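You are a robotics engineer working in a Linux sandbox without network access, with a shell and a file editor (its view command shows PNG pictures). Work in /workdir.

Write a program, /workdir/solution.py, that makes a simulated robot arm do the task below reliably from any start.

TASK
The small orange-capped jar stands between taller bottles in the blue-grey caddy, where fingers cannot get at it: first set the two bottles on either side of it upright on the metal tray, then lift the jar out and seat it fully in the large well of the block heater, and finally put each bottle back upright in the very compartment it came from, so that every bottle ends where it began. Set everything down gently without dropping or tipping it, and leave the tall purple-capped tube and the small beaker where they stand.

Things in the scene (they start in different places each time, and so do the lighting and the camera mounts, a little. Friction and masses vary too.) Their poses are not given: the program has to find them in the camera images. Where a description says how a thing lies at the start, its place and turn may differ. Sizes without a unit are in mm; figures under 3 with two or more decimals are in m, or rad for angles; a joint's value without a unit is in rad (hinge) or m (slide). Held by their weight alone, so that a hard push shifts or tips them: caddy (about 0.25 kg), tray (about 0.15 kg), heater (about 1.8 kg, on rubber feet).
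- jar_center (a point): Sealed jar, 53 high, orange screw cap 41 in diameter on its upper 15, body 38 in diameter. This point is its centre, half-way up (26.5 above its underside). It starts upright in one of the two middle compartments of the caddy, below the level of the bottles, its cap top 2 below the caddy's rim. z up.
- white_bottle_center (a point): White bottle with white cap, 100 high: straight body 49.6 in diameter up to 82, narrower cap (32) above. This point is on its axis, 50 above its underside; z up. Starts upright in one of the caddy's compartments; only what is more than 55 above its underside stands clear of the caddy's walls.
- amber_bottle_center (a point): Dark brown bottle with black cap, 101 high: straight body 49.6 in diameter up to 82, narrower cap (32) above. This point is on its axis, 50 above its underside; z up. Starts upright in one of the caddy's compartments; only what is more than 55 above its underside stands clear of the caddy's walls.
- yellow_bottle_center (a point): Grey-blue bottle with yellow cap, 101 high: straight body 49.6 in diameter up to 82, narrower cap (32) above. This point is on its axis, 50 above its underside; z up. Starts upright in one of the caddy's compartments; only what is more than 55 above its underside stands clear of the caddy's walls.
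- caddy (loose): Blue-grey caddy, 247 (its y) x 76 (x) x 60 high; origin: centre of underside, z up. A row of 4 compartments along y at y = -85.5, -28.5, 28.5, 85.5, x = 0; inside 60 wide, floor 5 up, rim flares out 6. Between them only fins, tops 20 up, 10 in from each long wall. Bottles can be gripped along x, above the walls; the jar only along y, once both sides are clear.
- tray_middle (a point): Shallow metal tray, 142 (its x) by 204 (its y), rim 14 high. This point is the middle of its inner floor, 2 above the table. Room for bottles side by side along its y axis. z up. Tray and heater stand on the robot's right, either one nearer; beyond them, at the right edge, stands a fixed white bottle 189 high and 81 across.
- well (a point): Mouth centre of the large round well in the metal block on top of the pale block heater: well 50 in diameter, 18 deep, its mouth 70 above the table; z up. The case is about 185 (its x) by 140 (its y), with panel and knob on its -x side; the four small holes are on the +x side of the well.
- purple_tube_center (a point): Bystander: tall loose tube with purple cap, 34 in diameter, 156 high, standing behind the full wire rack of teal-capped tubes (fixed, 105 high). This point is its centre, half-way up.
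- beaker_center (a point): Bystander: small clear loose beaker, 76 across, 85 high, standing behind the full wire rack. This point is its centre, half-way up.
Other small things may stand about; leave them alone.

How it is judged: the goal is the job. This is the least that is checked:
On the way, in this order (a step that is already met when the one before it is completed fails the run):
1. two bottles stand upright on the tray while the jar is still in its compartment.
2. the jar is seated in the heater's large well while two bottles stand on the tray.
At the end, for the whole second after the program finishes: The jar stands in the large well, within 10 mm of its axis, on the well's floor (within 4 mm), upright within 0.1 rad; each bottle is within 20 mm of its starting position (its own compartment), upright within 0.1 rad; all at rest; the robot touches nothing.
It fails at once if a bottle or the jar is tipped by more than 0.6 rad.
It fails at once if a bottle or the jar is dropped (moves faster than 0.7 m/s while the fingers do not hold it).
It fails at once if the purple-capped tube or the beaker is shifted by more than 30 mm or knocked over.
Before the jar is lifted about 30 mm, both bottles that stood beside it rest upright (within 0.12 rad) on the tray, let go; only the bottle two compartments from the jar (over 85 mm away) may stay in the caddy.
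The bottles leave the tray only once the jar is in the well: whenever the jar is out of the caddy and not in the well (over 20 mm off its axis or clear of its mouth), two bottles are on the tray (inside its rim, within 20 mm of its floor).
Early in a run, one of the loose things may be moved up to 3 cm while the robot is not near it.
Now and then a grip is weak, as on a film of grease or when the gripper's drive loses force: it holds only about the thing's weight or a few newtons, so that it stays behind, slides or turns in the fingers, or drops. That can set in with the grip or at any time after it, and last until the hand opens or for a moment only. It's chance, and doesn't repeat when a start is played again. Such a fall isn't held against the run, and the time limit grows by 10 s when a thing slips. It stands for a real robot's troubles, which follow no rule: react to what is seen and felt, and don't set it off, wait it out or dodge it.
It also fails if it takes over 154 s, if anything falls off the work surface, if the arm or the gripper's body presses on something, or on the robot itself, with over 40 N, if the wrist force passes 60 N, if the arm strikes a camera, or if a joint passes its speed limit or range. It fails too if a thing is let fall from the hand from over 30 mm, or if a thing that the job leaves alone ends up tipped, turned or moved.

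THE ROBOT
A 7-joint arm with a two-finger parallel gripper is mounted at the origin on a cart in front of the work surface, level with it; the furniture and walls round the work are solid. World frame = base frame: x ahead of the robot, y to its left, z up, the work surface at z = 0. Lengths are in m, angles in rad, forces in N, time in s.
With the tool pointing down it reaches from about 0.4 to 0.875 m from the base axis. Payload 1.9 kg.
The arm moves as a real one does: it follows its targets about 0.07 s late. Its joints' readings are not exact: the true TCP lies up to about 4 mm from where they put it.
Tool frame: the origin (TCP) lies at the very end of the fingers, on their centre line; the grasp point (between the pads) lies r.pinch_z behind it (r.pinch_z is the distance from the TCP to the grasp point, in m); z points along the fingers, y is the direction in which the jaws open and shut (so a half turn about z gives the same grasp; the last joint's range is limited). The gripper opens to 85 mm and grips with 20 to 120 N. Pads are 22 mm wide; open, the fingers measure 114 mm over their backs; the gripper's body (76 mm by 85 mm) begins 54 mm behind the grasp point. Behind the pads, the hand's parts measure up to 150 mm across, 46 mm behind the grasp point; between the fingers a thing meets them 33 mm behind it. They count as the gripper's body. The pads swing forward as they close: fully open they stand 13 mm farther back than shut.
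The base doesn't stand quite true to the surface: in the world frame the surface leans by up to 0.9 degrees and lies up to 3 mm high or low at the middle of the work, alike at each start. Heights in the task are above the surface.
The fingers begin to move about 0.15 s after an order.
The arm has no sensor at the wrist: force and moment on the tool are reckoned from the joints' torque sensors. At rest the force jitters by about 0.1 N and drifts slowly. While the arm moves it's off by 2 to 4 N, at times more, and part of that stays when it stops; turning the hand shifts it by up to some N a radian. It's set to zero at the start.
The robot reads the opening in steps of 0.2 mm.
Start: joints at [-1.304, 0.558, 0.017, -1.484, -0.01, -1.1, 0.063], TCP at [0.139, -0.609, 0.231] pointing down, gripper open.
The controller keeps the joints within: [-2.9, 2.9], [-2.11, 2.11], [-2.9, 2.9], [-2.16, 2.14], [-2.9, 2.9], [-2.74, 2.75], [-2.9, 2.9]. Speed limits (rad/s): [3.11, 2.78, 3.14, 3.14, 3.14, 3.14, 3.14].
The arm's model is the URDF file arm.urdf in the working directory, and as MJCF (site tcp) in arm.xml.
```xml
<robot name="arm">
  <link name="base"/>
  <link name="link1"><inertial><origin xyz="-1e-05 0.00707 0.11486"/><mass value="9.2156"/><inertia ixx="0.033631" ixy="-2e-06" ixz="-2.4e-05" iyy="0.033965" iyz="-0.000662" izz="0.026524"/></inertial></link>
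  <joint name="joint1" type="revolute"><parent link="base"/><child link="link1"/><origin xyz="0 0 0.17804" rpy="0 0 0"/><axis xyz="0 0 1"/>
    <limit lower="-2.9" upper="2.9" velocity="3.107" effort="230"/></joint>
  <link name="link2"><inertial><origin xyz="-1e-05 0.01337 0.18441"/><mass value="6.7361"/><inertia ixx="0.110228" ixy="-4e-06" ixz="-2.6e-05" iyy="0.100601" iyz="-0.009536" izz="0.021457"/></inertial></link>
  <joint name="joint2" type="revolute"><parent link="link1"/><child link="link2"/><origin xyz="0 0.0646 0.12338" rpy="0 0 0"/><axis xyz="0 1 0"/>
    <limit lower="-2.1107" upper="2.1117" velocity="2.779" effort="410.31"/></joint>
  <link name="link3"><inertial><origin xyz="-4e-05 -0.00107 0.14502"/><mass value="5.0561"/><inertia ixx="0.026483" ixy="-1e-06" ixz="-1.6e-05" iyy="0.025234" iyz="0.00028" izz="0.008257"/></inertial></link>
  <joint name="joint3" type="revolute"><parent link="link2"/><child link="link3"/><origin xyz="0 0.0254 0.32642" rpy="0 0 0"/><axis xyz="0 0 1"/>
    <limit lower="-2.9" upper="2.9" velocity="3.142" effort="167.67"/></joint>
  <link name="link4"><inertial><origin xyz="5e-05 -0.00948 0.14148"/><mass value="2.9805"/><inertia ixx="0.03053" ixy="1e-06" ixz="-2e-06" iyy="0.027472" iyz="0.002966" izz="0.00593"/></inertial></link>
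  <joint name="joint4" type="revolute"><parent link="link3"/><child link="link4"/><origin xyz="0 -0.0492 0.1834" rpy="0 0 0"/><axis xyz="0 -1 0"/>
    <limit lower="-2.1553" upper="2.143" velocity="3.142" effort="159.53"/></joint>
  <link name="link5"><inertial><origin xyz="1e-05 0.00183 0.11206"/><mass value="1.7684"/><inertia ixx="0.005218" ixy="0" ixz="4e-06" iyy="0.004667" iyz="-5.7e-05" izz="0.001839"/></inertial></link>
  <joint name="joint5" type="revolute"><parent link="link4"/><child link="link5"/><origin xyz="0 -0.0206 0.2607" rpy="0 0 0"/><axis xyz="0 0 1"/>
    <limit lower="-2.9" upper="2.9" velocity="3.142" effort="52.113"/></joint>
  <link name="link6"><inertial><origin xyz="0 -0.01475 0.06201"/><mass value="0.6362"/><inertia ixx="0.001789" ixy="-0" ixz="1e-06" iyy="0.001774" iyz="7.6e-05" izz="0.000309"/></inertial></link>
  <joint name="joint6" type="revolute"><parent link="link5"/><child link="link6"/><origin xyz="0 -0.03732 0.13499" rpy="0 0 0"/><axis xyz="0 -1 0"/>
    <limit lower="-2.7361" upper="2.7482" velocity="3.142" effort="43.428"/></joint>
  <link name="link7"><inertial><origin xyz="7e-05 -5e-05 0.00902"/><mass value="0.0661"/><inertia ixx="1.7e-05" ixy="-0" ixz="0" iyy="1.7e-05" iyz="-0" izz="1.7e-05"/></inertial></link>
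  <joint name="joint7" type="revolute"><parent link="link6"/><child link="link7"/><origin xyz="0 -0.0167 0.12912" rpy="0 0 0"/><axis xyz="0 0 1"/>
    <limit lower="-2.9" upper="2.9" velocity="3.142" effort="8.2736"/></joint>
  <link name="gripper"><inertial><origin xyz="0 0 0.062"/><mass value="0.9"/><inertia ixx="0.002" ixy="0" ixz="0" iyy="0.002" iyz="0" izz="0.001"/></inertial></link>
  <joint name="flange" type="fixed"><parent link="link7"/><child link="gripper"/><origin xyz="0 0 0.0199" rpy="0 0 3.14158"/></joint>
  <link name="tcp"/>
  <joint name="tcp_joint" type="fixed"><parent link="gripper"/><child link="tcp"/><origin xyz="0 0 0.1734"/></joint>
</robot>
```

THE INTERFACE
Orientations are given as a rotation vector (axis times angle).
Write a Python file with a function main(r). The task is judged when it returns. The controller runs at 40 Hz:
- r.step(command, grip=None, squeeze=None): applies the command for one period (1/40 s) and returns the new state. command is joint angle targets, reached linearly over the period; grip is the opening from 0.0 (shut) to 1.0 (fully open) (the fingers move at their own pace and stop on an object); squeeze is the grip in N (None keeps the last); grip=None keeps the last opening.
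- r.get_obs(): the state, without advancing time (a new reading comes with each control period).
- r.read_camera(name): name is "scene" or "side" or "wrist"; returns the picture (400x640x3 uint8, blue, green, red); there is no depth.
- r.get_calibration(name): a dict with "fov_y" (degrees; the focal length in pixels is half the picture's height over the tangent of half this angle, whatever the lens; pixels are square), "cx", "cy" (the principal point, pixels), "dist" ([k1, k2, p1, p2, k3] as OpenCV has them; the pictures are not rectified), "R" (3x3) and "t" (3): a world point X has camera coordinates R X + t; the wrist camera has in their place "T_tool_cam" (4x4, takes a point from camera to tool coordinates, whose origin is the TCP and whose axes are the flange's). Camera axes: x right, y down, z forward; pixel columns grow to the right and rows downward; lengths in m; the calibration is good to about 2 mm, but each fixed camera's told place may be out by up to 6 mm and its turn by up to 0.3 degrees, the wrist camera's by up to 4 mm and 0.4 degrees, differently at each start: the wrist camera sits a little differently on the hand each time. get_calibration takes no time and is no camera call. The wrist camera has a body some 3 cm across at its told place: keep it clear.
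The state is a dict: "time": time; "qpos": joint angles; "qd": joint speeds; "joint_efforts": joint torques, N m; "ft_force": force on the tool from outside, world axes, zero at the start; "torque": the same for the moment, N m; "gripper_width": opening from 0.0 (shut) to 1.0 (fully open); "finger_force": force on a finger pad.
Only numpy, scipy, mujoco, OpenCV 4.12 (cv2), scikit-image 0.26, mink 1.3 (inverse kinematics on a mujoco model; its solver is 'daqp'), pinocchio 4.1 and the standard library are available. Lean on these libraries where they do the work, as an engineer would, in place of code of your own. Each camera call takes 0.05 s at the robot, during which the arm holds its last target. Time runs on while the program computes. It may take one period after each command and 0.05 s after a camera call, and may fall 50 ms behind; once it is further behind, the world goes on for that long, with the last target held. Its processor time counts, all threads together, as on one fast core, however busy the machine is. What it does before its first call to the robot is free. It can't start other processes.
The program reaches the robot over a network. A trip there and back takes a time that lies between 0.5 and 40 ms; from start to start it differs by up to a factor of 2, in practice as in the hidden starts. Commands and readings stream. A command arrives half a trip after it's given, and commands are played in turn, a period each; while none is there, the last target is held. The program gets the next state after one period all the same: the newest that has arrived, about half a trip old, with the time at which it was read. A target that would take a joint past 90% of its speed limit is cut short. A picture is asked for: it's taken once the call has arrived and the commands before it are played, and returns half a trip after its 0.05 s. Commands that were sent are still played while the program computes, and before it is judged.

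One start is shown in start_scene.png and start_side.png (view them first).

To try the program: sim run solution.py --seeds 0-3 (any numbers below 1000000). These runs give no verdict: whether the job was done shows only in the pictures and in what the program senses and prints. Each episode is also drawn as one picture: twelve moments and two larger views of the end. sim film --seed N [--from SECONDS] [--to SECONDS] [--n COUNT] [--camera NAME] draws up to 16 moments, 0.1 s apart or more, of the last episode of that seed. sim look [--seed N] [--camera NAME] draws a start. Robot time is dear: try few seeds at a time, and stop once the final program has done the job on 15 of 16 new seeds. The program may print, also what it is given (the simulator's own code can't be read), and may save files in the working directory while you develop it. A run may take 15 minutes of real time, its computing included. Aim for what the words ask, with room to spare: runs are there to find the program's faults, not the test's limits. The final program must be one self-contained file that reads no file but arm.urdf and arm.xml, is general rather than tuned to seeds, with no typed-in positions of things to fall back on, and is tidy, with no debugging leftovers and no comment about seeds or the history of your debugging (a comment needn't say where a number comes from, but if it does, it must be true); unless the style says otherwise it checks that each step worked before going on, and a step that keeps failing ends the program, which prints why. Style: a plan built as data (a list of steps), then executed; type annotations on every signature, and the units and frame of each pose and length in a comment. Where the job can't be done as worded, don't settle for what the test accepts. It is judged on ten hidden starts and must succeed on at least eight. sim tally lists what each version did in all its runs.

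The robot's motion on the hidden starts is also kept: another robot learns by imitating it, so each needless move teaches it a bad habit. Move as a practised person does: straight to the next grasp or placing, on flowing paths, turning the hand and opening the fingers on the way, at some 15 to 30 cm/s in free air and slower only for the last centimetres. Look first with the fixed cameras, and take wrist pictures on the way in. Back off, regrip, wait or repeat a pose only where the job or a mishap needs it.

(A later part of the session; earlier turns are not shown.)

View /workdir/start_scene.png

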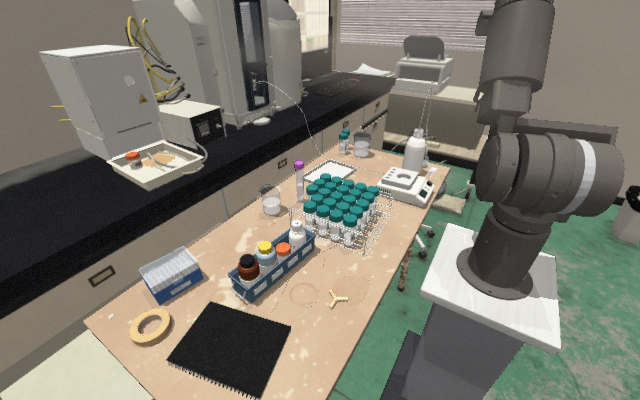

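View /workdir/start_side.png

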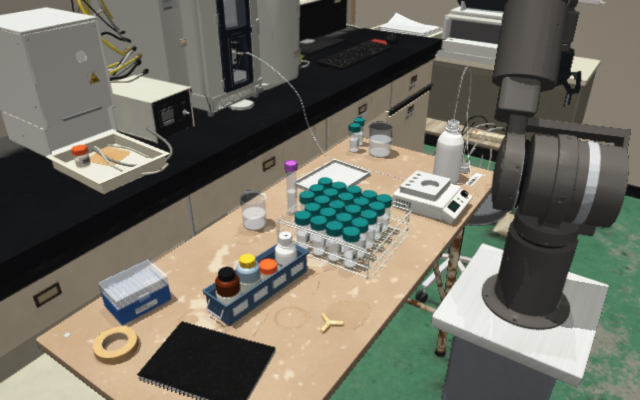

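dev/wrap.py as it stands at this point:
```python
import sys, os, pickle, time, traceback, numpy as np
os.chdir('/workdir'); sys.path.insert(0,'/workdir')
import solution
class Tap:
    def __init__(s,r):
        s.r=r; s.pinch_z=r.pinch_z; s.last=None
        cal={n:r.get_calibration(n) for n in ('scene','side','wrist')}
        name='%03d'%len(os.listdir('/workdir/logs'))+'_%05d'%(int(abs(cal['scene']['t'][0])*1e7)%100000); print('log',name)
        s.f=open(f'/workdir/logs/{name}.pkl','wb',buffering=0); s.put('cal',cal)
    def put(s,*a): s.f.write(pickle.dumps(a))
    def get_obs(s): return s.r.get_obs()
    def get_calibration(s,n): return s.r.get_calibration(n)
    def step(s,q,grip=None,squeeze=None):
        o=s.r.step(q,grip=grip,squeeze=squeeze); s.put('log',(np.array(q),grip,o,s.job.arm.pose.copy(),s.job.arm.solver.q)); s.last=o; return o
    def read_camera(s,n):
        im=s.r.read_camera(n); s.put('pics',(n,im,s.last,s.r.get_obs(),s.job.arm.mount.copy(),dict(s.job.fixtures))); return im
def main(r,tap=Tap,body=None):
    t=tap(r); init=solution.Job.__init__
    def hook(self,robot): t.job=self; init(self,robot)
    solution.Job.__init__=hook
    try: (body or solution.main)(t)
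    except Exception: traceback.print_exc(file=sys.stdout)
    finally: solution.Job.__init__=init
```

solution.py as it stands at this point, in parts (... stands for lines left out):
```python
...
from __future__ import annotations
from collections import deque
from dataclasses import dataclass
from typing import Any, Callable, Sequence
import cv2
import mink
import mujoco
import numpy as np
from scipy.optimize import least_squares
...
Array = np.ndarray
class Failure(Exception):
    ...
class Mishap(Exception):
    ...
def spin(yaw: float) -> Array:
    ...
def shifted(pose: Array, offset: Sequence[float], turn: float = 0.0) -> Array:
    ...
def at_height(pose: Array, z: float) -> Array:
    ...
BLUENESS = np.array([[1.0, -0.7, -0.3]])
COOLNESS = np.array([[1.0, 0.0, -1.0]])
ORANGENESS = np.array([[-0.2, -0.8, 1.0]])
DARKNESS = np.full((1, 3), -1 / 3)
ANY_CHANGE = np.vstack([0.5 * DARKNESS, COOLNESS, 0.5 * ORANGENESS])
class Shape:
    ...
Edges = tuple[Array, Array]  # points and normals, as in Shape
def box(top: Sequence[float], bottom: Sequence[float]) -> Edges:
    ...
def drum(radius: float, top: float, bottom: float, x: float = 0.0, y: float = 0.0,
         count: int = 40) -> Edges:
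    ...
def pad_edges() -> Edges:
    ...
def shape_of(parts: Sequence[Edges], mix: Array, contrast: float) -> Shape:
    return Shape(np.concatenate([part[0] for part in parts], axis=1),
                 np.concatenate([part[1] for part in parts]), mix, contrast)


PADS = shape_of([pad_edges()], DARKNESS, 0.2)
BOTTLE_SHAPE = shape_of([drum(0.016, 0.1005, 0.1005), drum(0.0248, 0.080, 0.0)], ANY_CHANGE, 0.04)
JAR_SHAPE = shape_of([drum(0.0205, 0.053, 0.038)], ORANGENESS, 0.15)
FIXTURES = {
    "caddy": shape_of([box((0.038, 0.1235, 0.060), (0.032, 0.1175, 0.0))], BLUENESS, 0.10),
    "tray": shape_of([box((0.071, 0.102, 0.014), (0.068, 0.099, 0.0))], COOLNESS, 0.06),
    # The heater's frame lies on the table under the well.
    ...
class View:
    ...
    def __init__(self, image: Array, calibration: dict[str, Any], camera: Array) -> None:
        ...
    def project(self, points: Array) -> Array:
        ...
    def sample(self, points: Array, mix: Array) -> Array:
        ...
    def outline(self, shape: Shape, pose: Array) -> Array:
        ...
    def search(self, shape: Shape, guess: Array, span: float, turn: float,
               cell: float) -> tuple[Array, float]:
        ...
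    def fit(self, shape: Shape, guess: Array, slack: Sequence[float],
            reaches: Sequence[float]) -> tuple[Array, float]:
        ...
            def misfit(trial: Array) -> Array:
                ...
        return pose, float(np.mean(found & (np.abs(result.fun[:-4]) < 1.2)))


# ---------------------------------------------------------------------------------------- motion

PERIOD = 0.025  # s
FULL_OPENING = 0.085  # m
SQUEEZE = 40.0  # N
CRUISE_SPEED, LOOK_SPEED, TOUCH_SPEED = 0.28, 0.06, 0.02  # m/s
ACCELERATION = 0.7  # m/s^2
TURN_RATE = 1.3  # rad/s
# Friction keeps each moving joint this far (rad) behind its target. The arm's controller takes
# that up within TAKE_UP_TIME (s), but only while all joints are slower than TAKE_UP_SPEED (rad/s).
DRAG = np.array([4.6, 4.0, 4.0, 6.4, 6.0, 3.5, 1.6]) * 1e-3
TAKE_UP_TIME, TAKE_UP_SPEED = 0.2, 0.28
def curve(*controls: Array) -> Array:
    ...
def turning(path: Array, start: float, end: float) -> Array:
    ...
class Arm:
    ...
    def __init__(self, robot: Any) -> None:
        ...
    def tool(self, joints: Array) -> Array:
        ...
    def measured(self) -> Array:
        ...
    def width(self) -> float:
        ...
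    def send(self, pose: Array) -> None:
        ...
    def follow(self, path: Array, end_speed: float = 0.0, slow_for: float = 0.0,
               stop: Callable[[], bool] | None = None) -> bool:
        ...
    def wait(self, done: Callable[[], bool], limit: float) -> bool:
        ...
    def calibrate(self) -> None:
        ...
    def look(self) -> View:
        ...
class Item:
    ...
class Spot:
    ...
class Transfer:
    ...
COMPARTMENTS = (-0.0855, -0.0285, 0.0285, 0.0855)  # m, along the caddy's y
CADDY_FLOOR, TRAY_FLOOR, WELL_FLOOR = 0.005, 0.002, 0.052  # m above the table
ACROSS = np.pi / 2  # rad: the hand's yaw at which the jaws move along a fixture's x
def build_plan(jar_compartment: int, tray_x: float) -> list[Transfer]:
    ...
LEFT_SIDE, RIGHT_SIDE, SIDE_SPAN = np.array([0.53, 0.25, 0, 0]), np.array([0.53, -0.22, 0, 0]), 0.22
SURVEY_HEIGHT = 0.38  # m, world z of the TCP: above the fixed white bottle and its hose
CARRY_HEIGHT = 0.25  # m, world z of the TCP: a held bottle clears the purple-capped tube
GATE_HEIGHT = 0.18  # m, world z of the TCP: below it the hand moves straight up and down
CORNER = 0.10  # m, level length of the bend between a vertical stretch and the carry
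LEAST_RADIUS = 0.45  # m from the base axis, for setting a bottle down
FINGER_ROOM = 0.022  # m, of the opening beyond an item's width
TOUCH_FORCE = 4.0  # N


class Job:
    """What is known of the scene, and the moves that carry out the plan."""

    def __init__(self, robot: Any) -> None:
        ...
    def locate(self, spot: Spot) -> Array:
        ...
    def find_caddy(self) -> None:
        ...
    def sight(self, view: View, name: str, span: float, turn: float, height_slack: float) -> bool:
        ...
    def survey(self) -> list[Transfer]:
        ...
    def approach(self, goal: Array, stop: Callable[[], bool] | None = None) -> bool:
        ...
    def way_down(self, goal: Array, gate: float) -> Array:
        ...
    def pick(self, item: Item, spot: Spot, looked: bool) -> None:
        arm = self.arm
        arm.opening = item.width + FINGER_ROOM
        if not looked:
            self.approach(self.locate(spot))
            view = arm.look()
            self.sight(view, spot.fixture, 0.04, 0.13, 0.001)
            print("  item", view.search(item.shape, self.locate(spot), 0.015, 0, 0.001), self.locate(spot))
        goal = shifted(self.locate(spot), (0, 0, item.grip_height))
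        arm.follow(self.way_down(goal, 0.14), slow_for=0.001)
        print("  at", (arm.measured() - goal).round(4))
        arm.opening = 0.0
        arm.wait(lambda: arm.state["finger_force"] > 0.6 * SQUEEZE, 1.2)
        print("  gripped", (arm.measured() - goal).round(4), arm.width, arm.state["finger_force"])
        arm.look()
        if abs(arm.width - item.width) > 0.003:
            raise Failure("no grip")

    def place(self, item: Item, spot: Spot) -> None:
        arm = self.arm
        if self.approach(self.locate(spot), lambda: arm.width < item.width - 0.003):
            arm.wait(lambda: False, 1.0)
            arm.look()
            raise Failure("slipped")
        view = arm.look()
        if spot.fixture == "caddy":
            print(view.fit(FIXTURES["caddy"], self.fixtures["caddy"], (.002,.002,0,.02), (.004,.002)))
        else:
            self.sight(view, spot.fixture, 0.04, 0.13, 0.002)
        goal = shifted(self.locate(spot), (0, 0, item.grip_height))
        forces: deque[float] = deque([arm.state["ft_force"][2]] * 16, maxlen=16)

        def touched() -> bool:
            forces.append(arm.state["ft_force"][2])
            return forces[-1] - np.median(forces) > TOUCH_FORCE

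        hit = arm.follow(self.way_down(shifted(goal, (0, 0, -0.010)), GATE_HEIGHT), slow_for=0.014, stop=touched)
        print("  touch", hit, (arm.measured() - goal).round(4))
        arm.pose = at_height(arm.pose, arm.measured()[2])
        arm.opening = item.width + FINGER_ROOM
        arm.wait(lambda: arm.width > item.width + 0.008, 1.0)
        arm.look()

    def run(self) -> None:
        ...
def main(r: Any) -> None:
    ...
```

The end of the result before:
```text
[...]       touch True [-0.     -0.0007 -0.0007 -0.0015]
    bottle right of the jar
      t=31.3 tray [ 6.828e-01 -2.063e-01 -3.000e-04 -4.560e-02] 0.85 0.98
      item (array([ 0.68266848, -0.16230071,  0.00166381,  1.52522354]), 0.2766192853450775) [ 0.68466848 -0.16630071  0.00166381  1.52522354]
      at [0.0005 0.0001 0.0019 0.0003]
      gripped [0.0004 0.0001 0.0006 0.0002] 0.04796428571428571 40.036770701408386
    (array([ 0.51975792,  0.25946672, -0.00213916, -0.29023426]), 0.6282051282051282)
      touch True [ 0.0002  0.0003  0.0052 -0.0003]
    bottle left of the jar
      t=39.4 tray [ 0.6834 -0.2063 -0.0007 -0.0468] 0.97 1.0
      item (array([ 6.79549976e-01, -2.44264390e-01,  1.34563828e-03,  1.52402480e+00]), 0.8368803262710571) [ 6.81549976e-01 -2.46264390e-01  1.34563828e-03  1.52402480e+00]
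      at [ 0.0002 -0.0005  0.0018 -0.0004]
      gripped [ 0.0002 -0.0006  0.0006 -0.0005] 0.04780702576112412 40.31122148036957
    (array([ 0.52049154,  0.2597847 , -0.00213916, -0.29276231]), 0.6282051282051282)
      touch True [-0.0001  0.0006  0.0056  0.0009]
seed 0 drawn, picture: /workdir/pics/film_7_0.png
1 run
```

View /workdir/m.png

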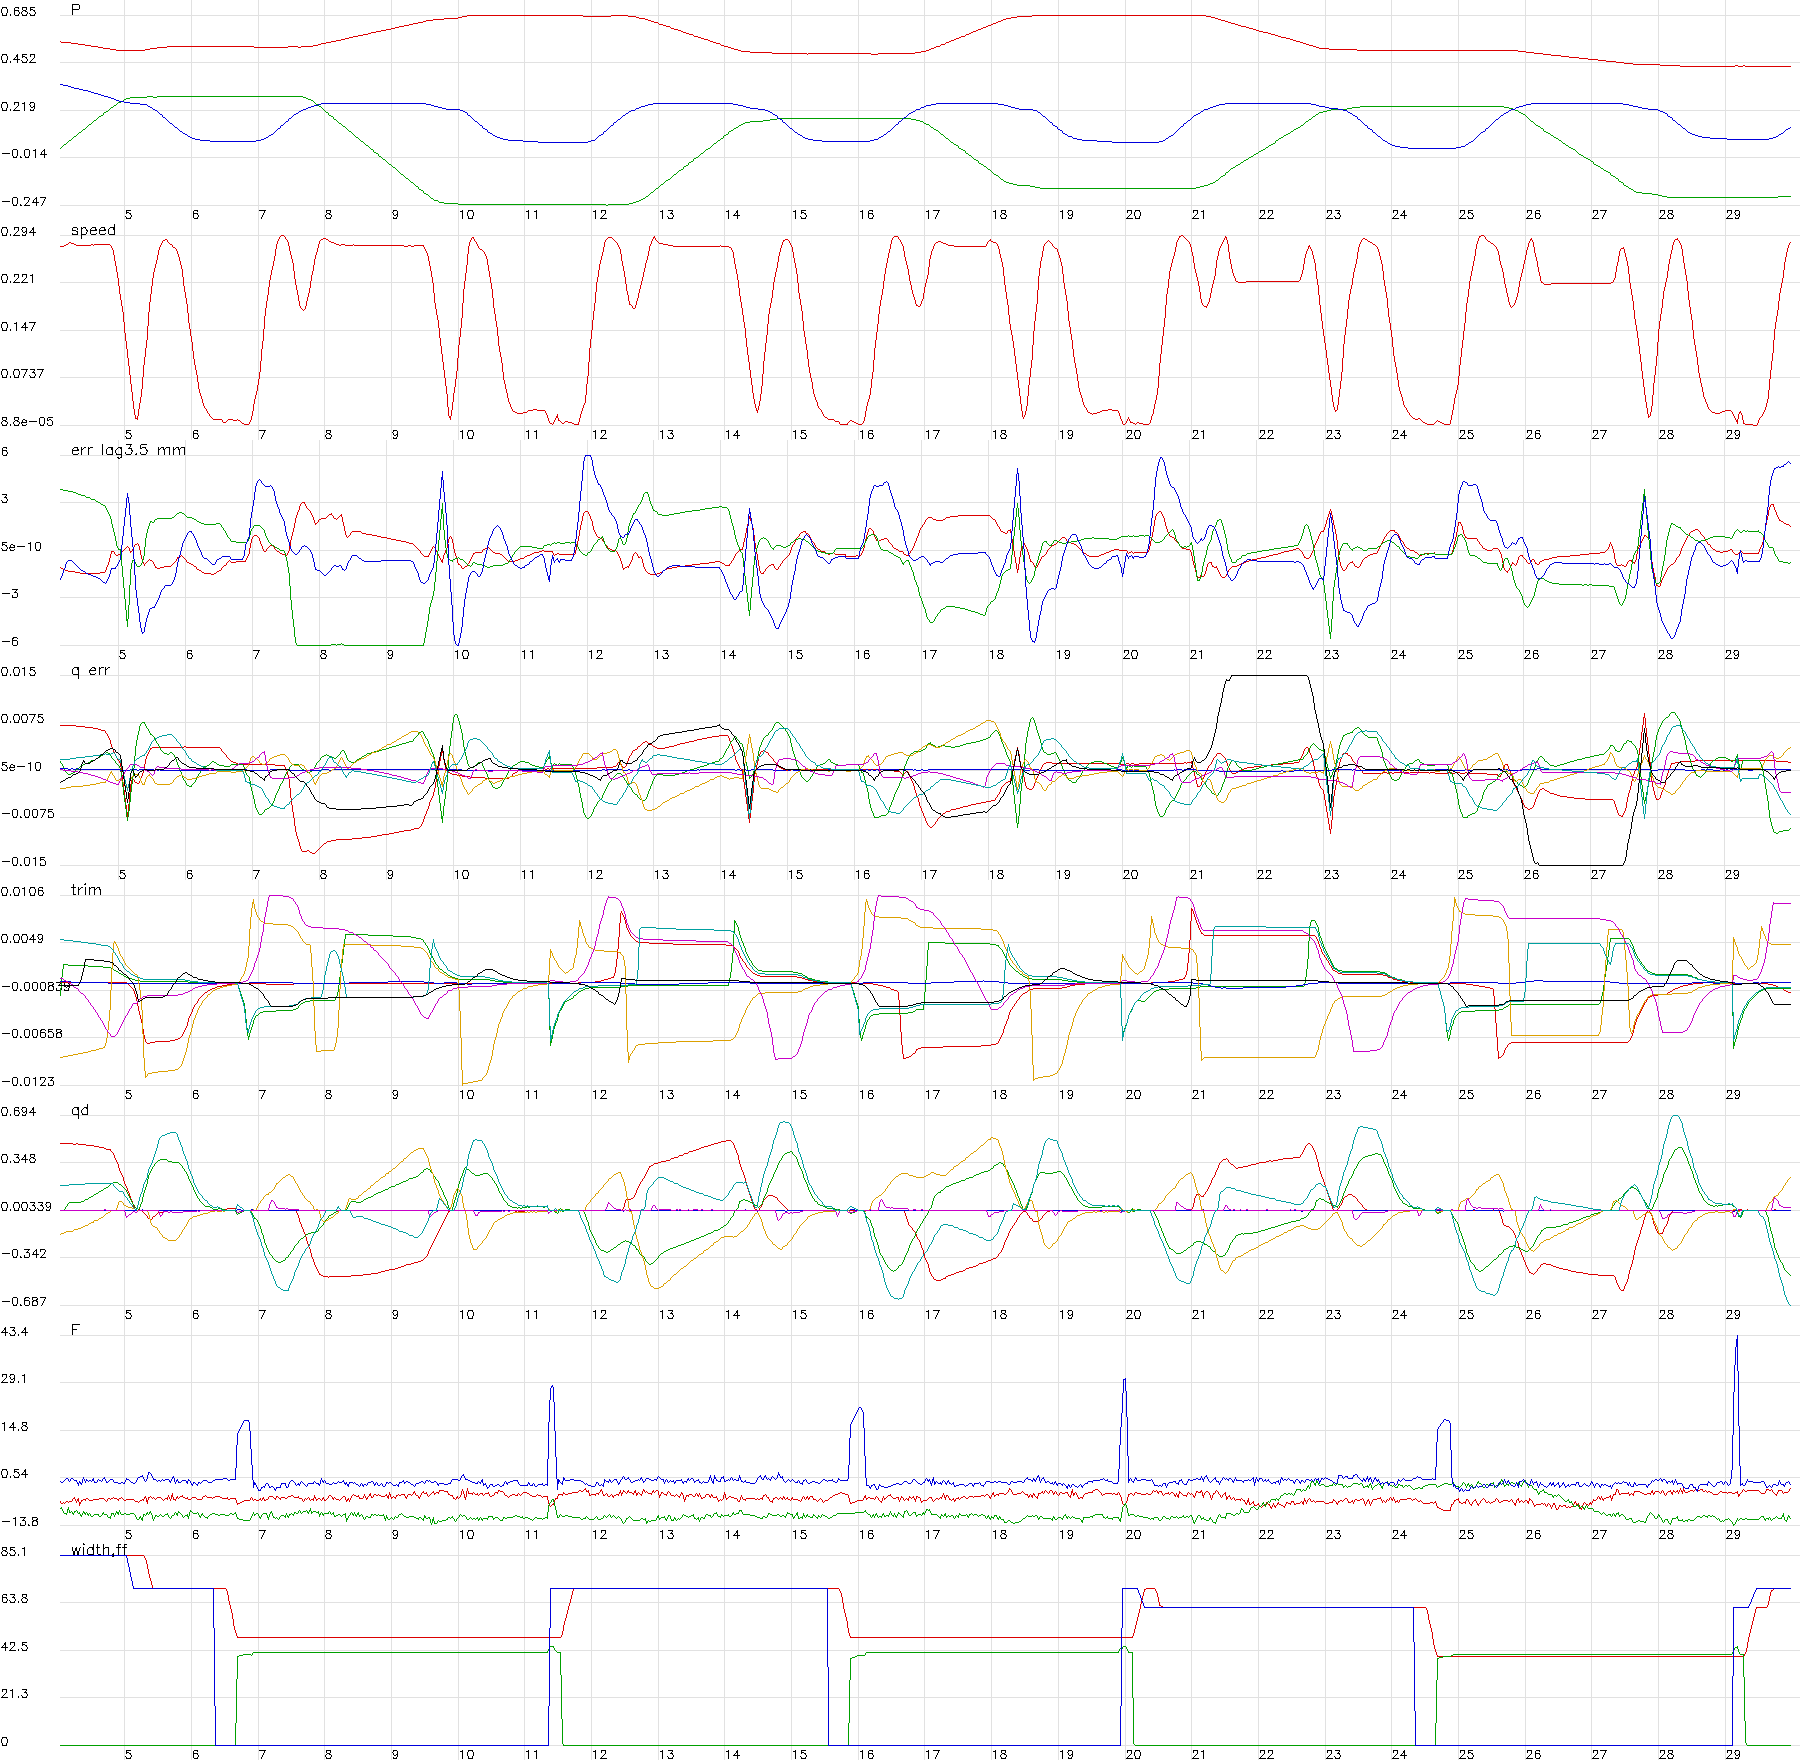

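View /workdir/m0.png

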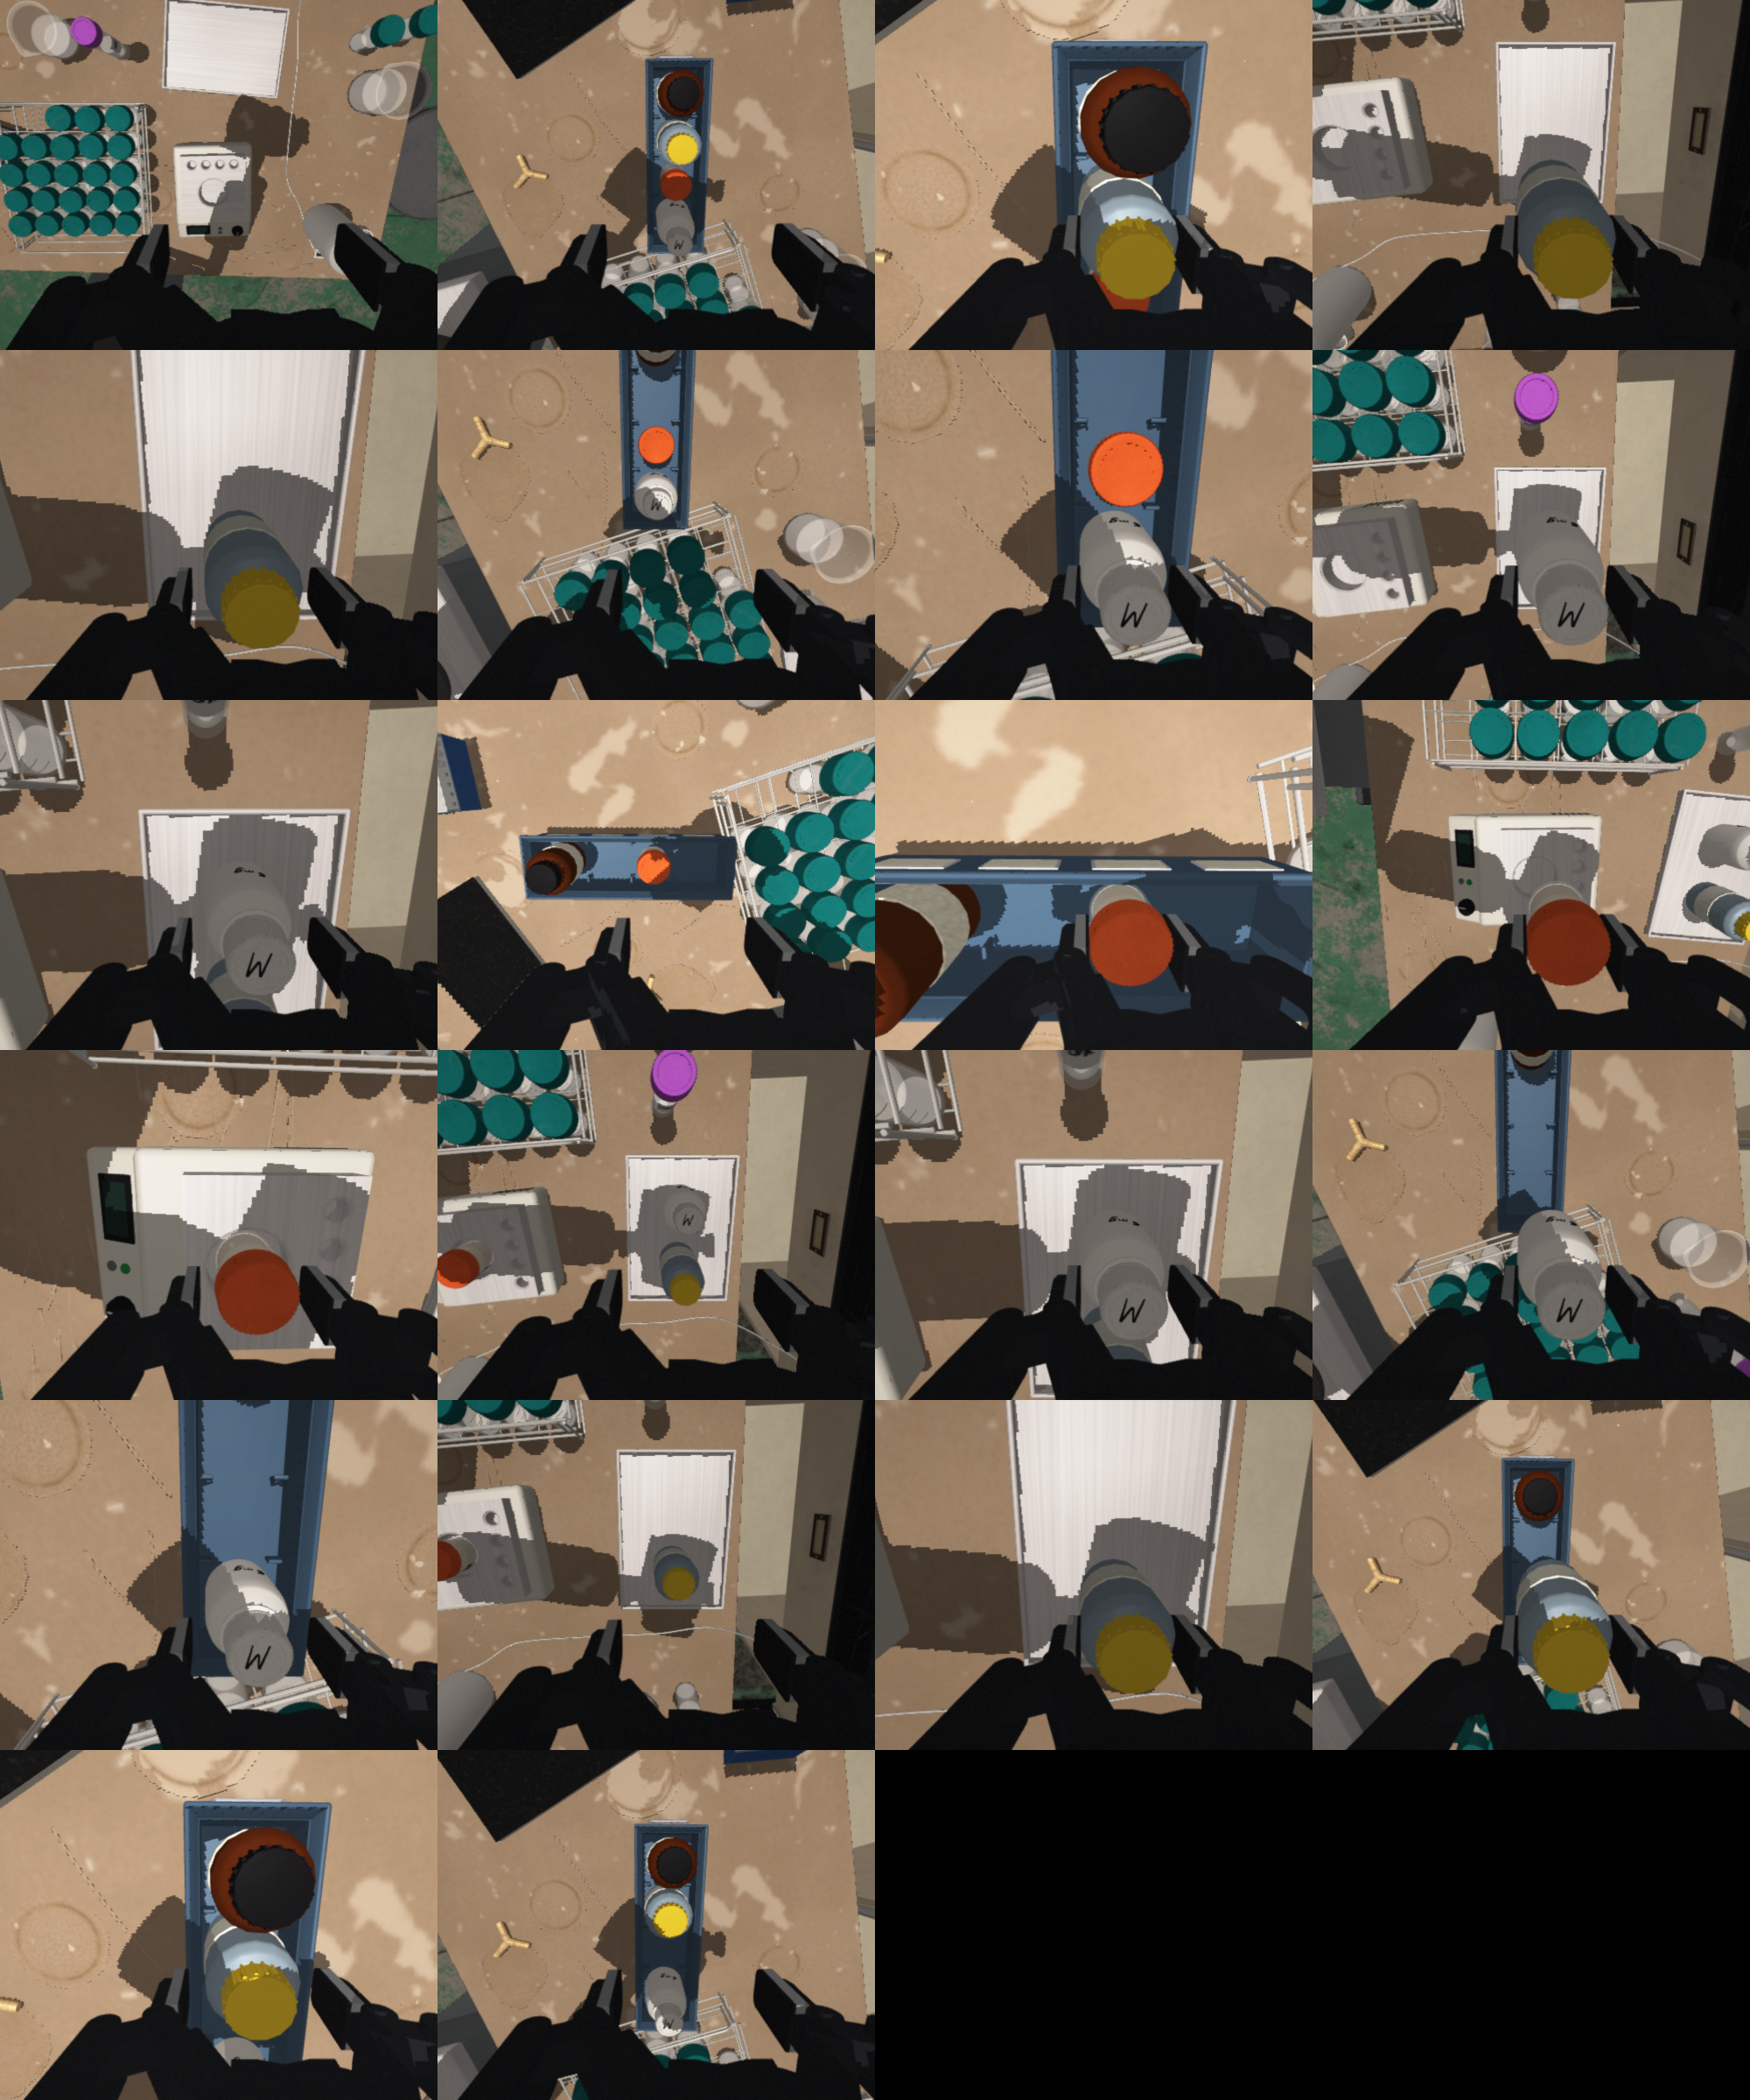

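```bash
cd /workdir; python - <<'E'
s=open('solution.py').read()
s=s.replace("SQUEEZE = 40.0","SQUEEZE = 22.0").replace("0.28, 0.06, 0.02 ","0.28, 0.06, 0.01 ").replace("TOUCH_FORCE = 4.0","TOUCH_FORCE = 3.5")
s=s.replace("slow_for=0.014","slow_for=0.013")
s=s.replace("""arm.wait(lambda: arm.state["finger_force"] > 0.6 * SQUEEZE, 1.2)""","""arm.wait(lambda: arm.state["finger_force"] > 0.6 * SQUEEZE, 0.8)""")
s=s.replace("box((0.071, 0.102, 0.014), (0.068, 0.099, 0.0))","box((0.0718, 0.1029, 0.014), (0.068, 0.099, 0.0))")
open('solution.py','w').write(s)
E
sim run dev/wrap.py --seeds 1-4 | grep -v -e ' at \[' -e item
```

```text
seed 1: ran (34.79 s, 0.08 s of it while the program computed)
  peaks (forces smoothed over 0.04 s; joint_speed as a share of its limit): {'wrist_N': 23.56, 'joint_speed': 0.45}
  printed:
    log 003_76689
    [(array([0.585, 0.285, 0.   , 0.48 ]), 0.6199170351028442), (array([0.59, 0.27, 0.  , 0.48]), 0.6656195521354675)]
    pads [-0.00084391  0.00175657 -0.00030824  0.        ] 1.0
      t=2.8 tray [ 0.3809 -0.2451  0.0011  0.0903] 0.91 0.95
      t=2.8 heater [ 0.63   -0.302   0.0023  0.191 ] 0.89 0.8
      t=5.1 caddy [ 0.6176  0.2222 -0.0034  0.4831] 0.9 0.95
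    {1: 0.16634610295295715, 2: 0.9426091909408569}
    bottle left of the jar
      gripped [-0.0001  0.0005  0.0003  0.0007] 0.04859332552693209 22.71699160337448
      t=10.1 tray [ 0.3701 -0.2651 -0.0033  0.0903] 0.73 0.76
      touch True [ 0.0001  0.     -0.0016 -0.0002]
    bottle right of the jar
      t=15.2 caddy [ 0.617   0.2221 -0.0029  0.4819] 0.81 0.88
      gripped [0.     0.0003 0.0002 0.0004] 0.04859332552693209 22.278171479701996
      t=19.7 tray [ 0.3702 -0.2651 -0.0031  0.0893] 0.63 0.63
      touch True [0.0063 0.0085 0.1585 0.0038]
    jar
      t=22.6 caddy [ 0.6156  0.223  -0.0027  0.4846] 0.93 0.99
      gripped [-0.      0.0005  0.0002  0.0007] 0.0399440281030445 21.898554861545563
      t=27.5 heater [ 0.6322 -0.3056 -0.0057  0.1599] 0.68 0.65
      touch True [-0.0003 -0.0011 -0.0008 -0.0012]
    bottle right of the jar
      t=31.3 tray [ 0.3702 -0.2654 -0.0028  0.0912] 0.89 0.92
      gripped [-0.     -0.0001  0.     -0.0002] 0.0 0.0
    Stopped: no grip
seed 2: ran (50.08 s, 0.07 s of it while the program computed)
  peaks (forces smoothed over 0.04 s; joint_speed as a share of its limit): {'wrist_N': 25.54, 'joint_speed': 0.58}
  printed:
    log 006_95199
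    [(array([ 0.485,  0.275,  0.   , -0.24 ]), 0.6591179966926575), (array([ 0.495,  0.28 ,  0.   , -0.24 ]), 0.6690670847892761)]
    pads [-0.00249106 -0.00138738 -0.00092375  0.        ] 0.96875
      t=2.8 tray [ 0.6604 -0.2327 -0.0028  0.1656] 0.97 1.0
      t=2.8 heater [ 0.3973 -0.1969  0.0023 -0.1587] 0.9 0.95
      t=5.1 caddy [ 0.4922  0.2616 -0.0024 -0.2498] 0.92 0.95
    {1: 0.9419764280319214, 2: 0.3062332272529602}
    bottle left of the jar
      gripped [0.0001 0.0002 0.0002 0.0003] 0.04859332552693209 21.840766668319702
      t=10.0 tray [ 0.6627 -0.2322 -0.0048  0.1655] 0.81 0.82
      touch True [-0.0001 -0.0007 -0.0009 -0.0008]
    bottle right of the jar
      t=14.8 caddy [ 0.4919  0.2615 -0.002  -0.25  ] 0.84 0.71
      gripped [ 0.0003 -0.0001  0.0002  0.0004] 0.04859332552693209 21.421416699886322
      t=19.0 tray [ 0.6623 -0.2314 -0.0036  0.1673] 0.61 0.67
      touch True [-0.0001 -0.0008 -0.0009 -0.0009]
    jar
      t=24.0 caddy [ 0.4904  0.2617 -0.0023 -0.2493] 0.87 0.71
      gripped [0.0001 0.0001 0.0002 0.0007] 0.0399440281030445 22.06272929906845
      t=28.7 heater [ 0.3931 -0.1952 -0.0071 -0.1591] 0.78 0.83
      touch True [ 0.0001 -0.0002  0.0021  0.0005]
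    bottle right of the jar
      t=32.2 tray [ 0.6623 -0.2317 -0.0045  0.1648] 0.94 0.94
      gripped [0.0005 0.0006 0.0003 0.001 ] 0.04859332552693209 22.564099431037903
    (array([ 0.49190773,  0.26133228, -0.00234869, -0.25062893]), 0.6410256410256411)
      touch True [ 0.0004 -0.0004  0.0009 -0.0002]
    bottle left of the jar
      t=41.1 tray [ 0.663  -0.2319 -0.0045  0.165 ] 0.97 0.99
      gripped [ 0.0002 -0.0003  0.0002 -0.0004] 0.04859332552693209 22.798887491226196
    (array([ 0.49223298,  0.26169217, -0.00234869, -0.25052001]), 0.6282051282051282)
      touch True [-0.0001  0.0009  0.0016  0.0013]
seed 3: ran (51.64 s, 0.07 s of it while the program computed)
  peaks (forces smoothed over 0.04 s; joint_speed as a share of its limit): {'wrist_N': 28.96, 'joint_speed': 0.52}
  printed:
    log 004_15594
    [(array([0.45 , 0.285, 0.   , 0.24 ]), 0.6934809684753418), (array([0.445, 0.28 , 0.   , 0.24 ]), 0.6437114477157593)]
    pads [ 0.00107608 -0.00099527  0.00092406  0.        ] 0.96875
      t=2.8 tray [ 0.4004 -0.2411  0.      0.0327] 0.92 0.96
      t=2.8 heater [ 6.095e-01 -2.314e-01 -2.000e-04  8.160e-02] 0.53 0.93
      t=5.1 caddy [ 0.4454  0.2794 -0.0008  0.2472] 0.93 0.97
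    {1: 0.36484357714653015, 2: 0.9713646769523621}
    bottle left of the jar
      gripped [-0.0001  0.0005  0.0003  0.0008] 0.04859332552693209 21.550266444683075
      t=10.3 tray [ 0.379  -0.2421 -0.0028  0.0306] 0.74 0.9
      touch True [-0.0004 -0.0007 -0.0005 -0.0016]
    bottle right of the jar
      t=15.3 caddy [ 0.4455  0.279  -0.0015  0.2465] 0.84 0.88
      gripped [0.0001 0.0001 0.0002 0.    ] 0.04859332552693209 21.405672132968903
      t=19.6 tray [ 0.3792 -0.2422 -0.0032  0.0329] 0.61 0.64
      touch True [-0.0005  0.0003  0.0003  0.0004]
    jar
      t=24.3 caddy [ 0.4445  0.2813 -0.0012  0.2487] 0.94 0.99
      gripped [ 0.0002 -0.0001  0.0002 -0.0001] 0.0399440281030445 21.84394061565399
      t=29.3 heater [ 0.6114 -0.2322 -0.0041  0.0894] 0.49 0.69
      touch True [-0.0002 -0.0011 -0.0017 -0.0013]
    bottle right of the jar
      t=33.1 tray [ 0.3788 -0.2423 -0.0032  0.0322] 0.89 0.9
      gripped [-0.0005  0.0002 -0.      0.    ] 0.04859332552693209 20.689231753349304
    (array([ 0.44482245,  0.2816633 , -0.0011872 ,  0.24633423]), 0.6538461538461539)
      touch True [ 0.0001  0.0003 -0.0002  0.0007]
    bottle left of the jar
      t=42.4 tray [ 0.379  -0.2423 -0.0039  0.0329] 0.97 1.0
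      gripped [-0.0003 -0.0005  0.0003 -0.0008] 0.04859332552693209 21.38458102941513
    (array([ 0.44560614,  0.27903445, -0.0011872 ,  0.24399213]), 0.46153846153846156)
      touch True [0.0002 0.     0.0004 0.0002]
seed 4: ran (18.72 s, 0.07 s of it while the program computed)
  peaks (forces smoothed over 0.04 s; joint_speed as a share of its limit): {'wrist_N': 15.18, 'joint_speed': 0.28}
  printed:
    log 005_07527
    [(array([ 0.575,  0.275,  0.   , -0.6  ]), 0.6871865391731262), (array([ 0.57,  0.28,  0.  , -0.6 ]), 0.7305653691291809)]
    pads [ 0.00174497 -0.00096001 -0.00392352  0.        ] 0.96875
      t=2.8 tray [ 0.6109 -0.2611 -0.0052 -0.0014] 0.98 1.0
      t=2.8 heater [ 0.3937 -0.2033  0.0053 -0.1061] 0.68 0.97
      t=5.1 caddy [ 0.5763  0.2677 -0.0017 -0.5867] 0.84 0.91
    {1: 0.2642717957496643, 2: 0.9583352208137512}
    bottle left of the jar
      gripped [ 0.0004 -0.0002  0.0003 -0.0005] 0.04859332552693209 22.076614201068878
      t=10.3 tray [ 0.6037 -0.2475 -0.0046 -0.0008] 0.9 0.86
      touch True [ 0.     -0.0005  0.0004  0.0003]
    bottle right of the jar
      t=15.1 caddy [ 0.599   0.3025 -0.002  -0.5873] 0.78 0.65
      gripped [0.     0.0003 0.0001 0.0011] 0.0 0.0
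    Stopped: no grip
seed 1 drawn, picture: /workdir/pics/film_11_1.png
seed 2 drawn, picture: /workdir/pics/film_11_2.png
seed 3 drawn, picture: /workdir/pics/film_11_3.png
seed 4 drawn, picture: /workdir/pics/film_11_4.png
4 run
```

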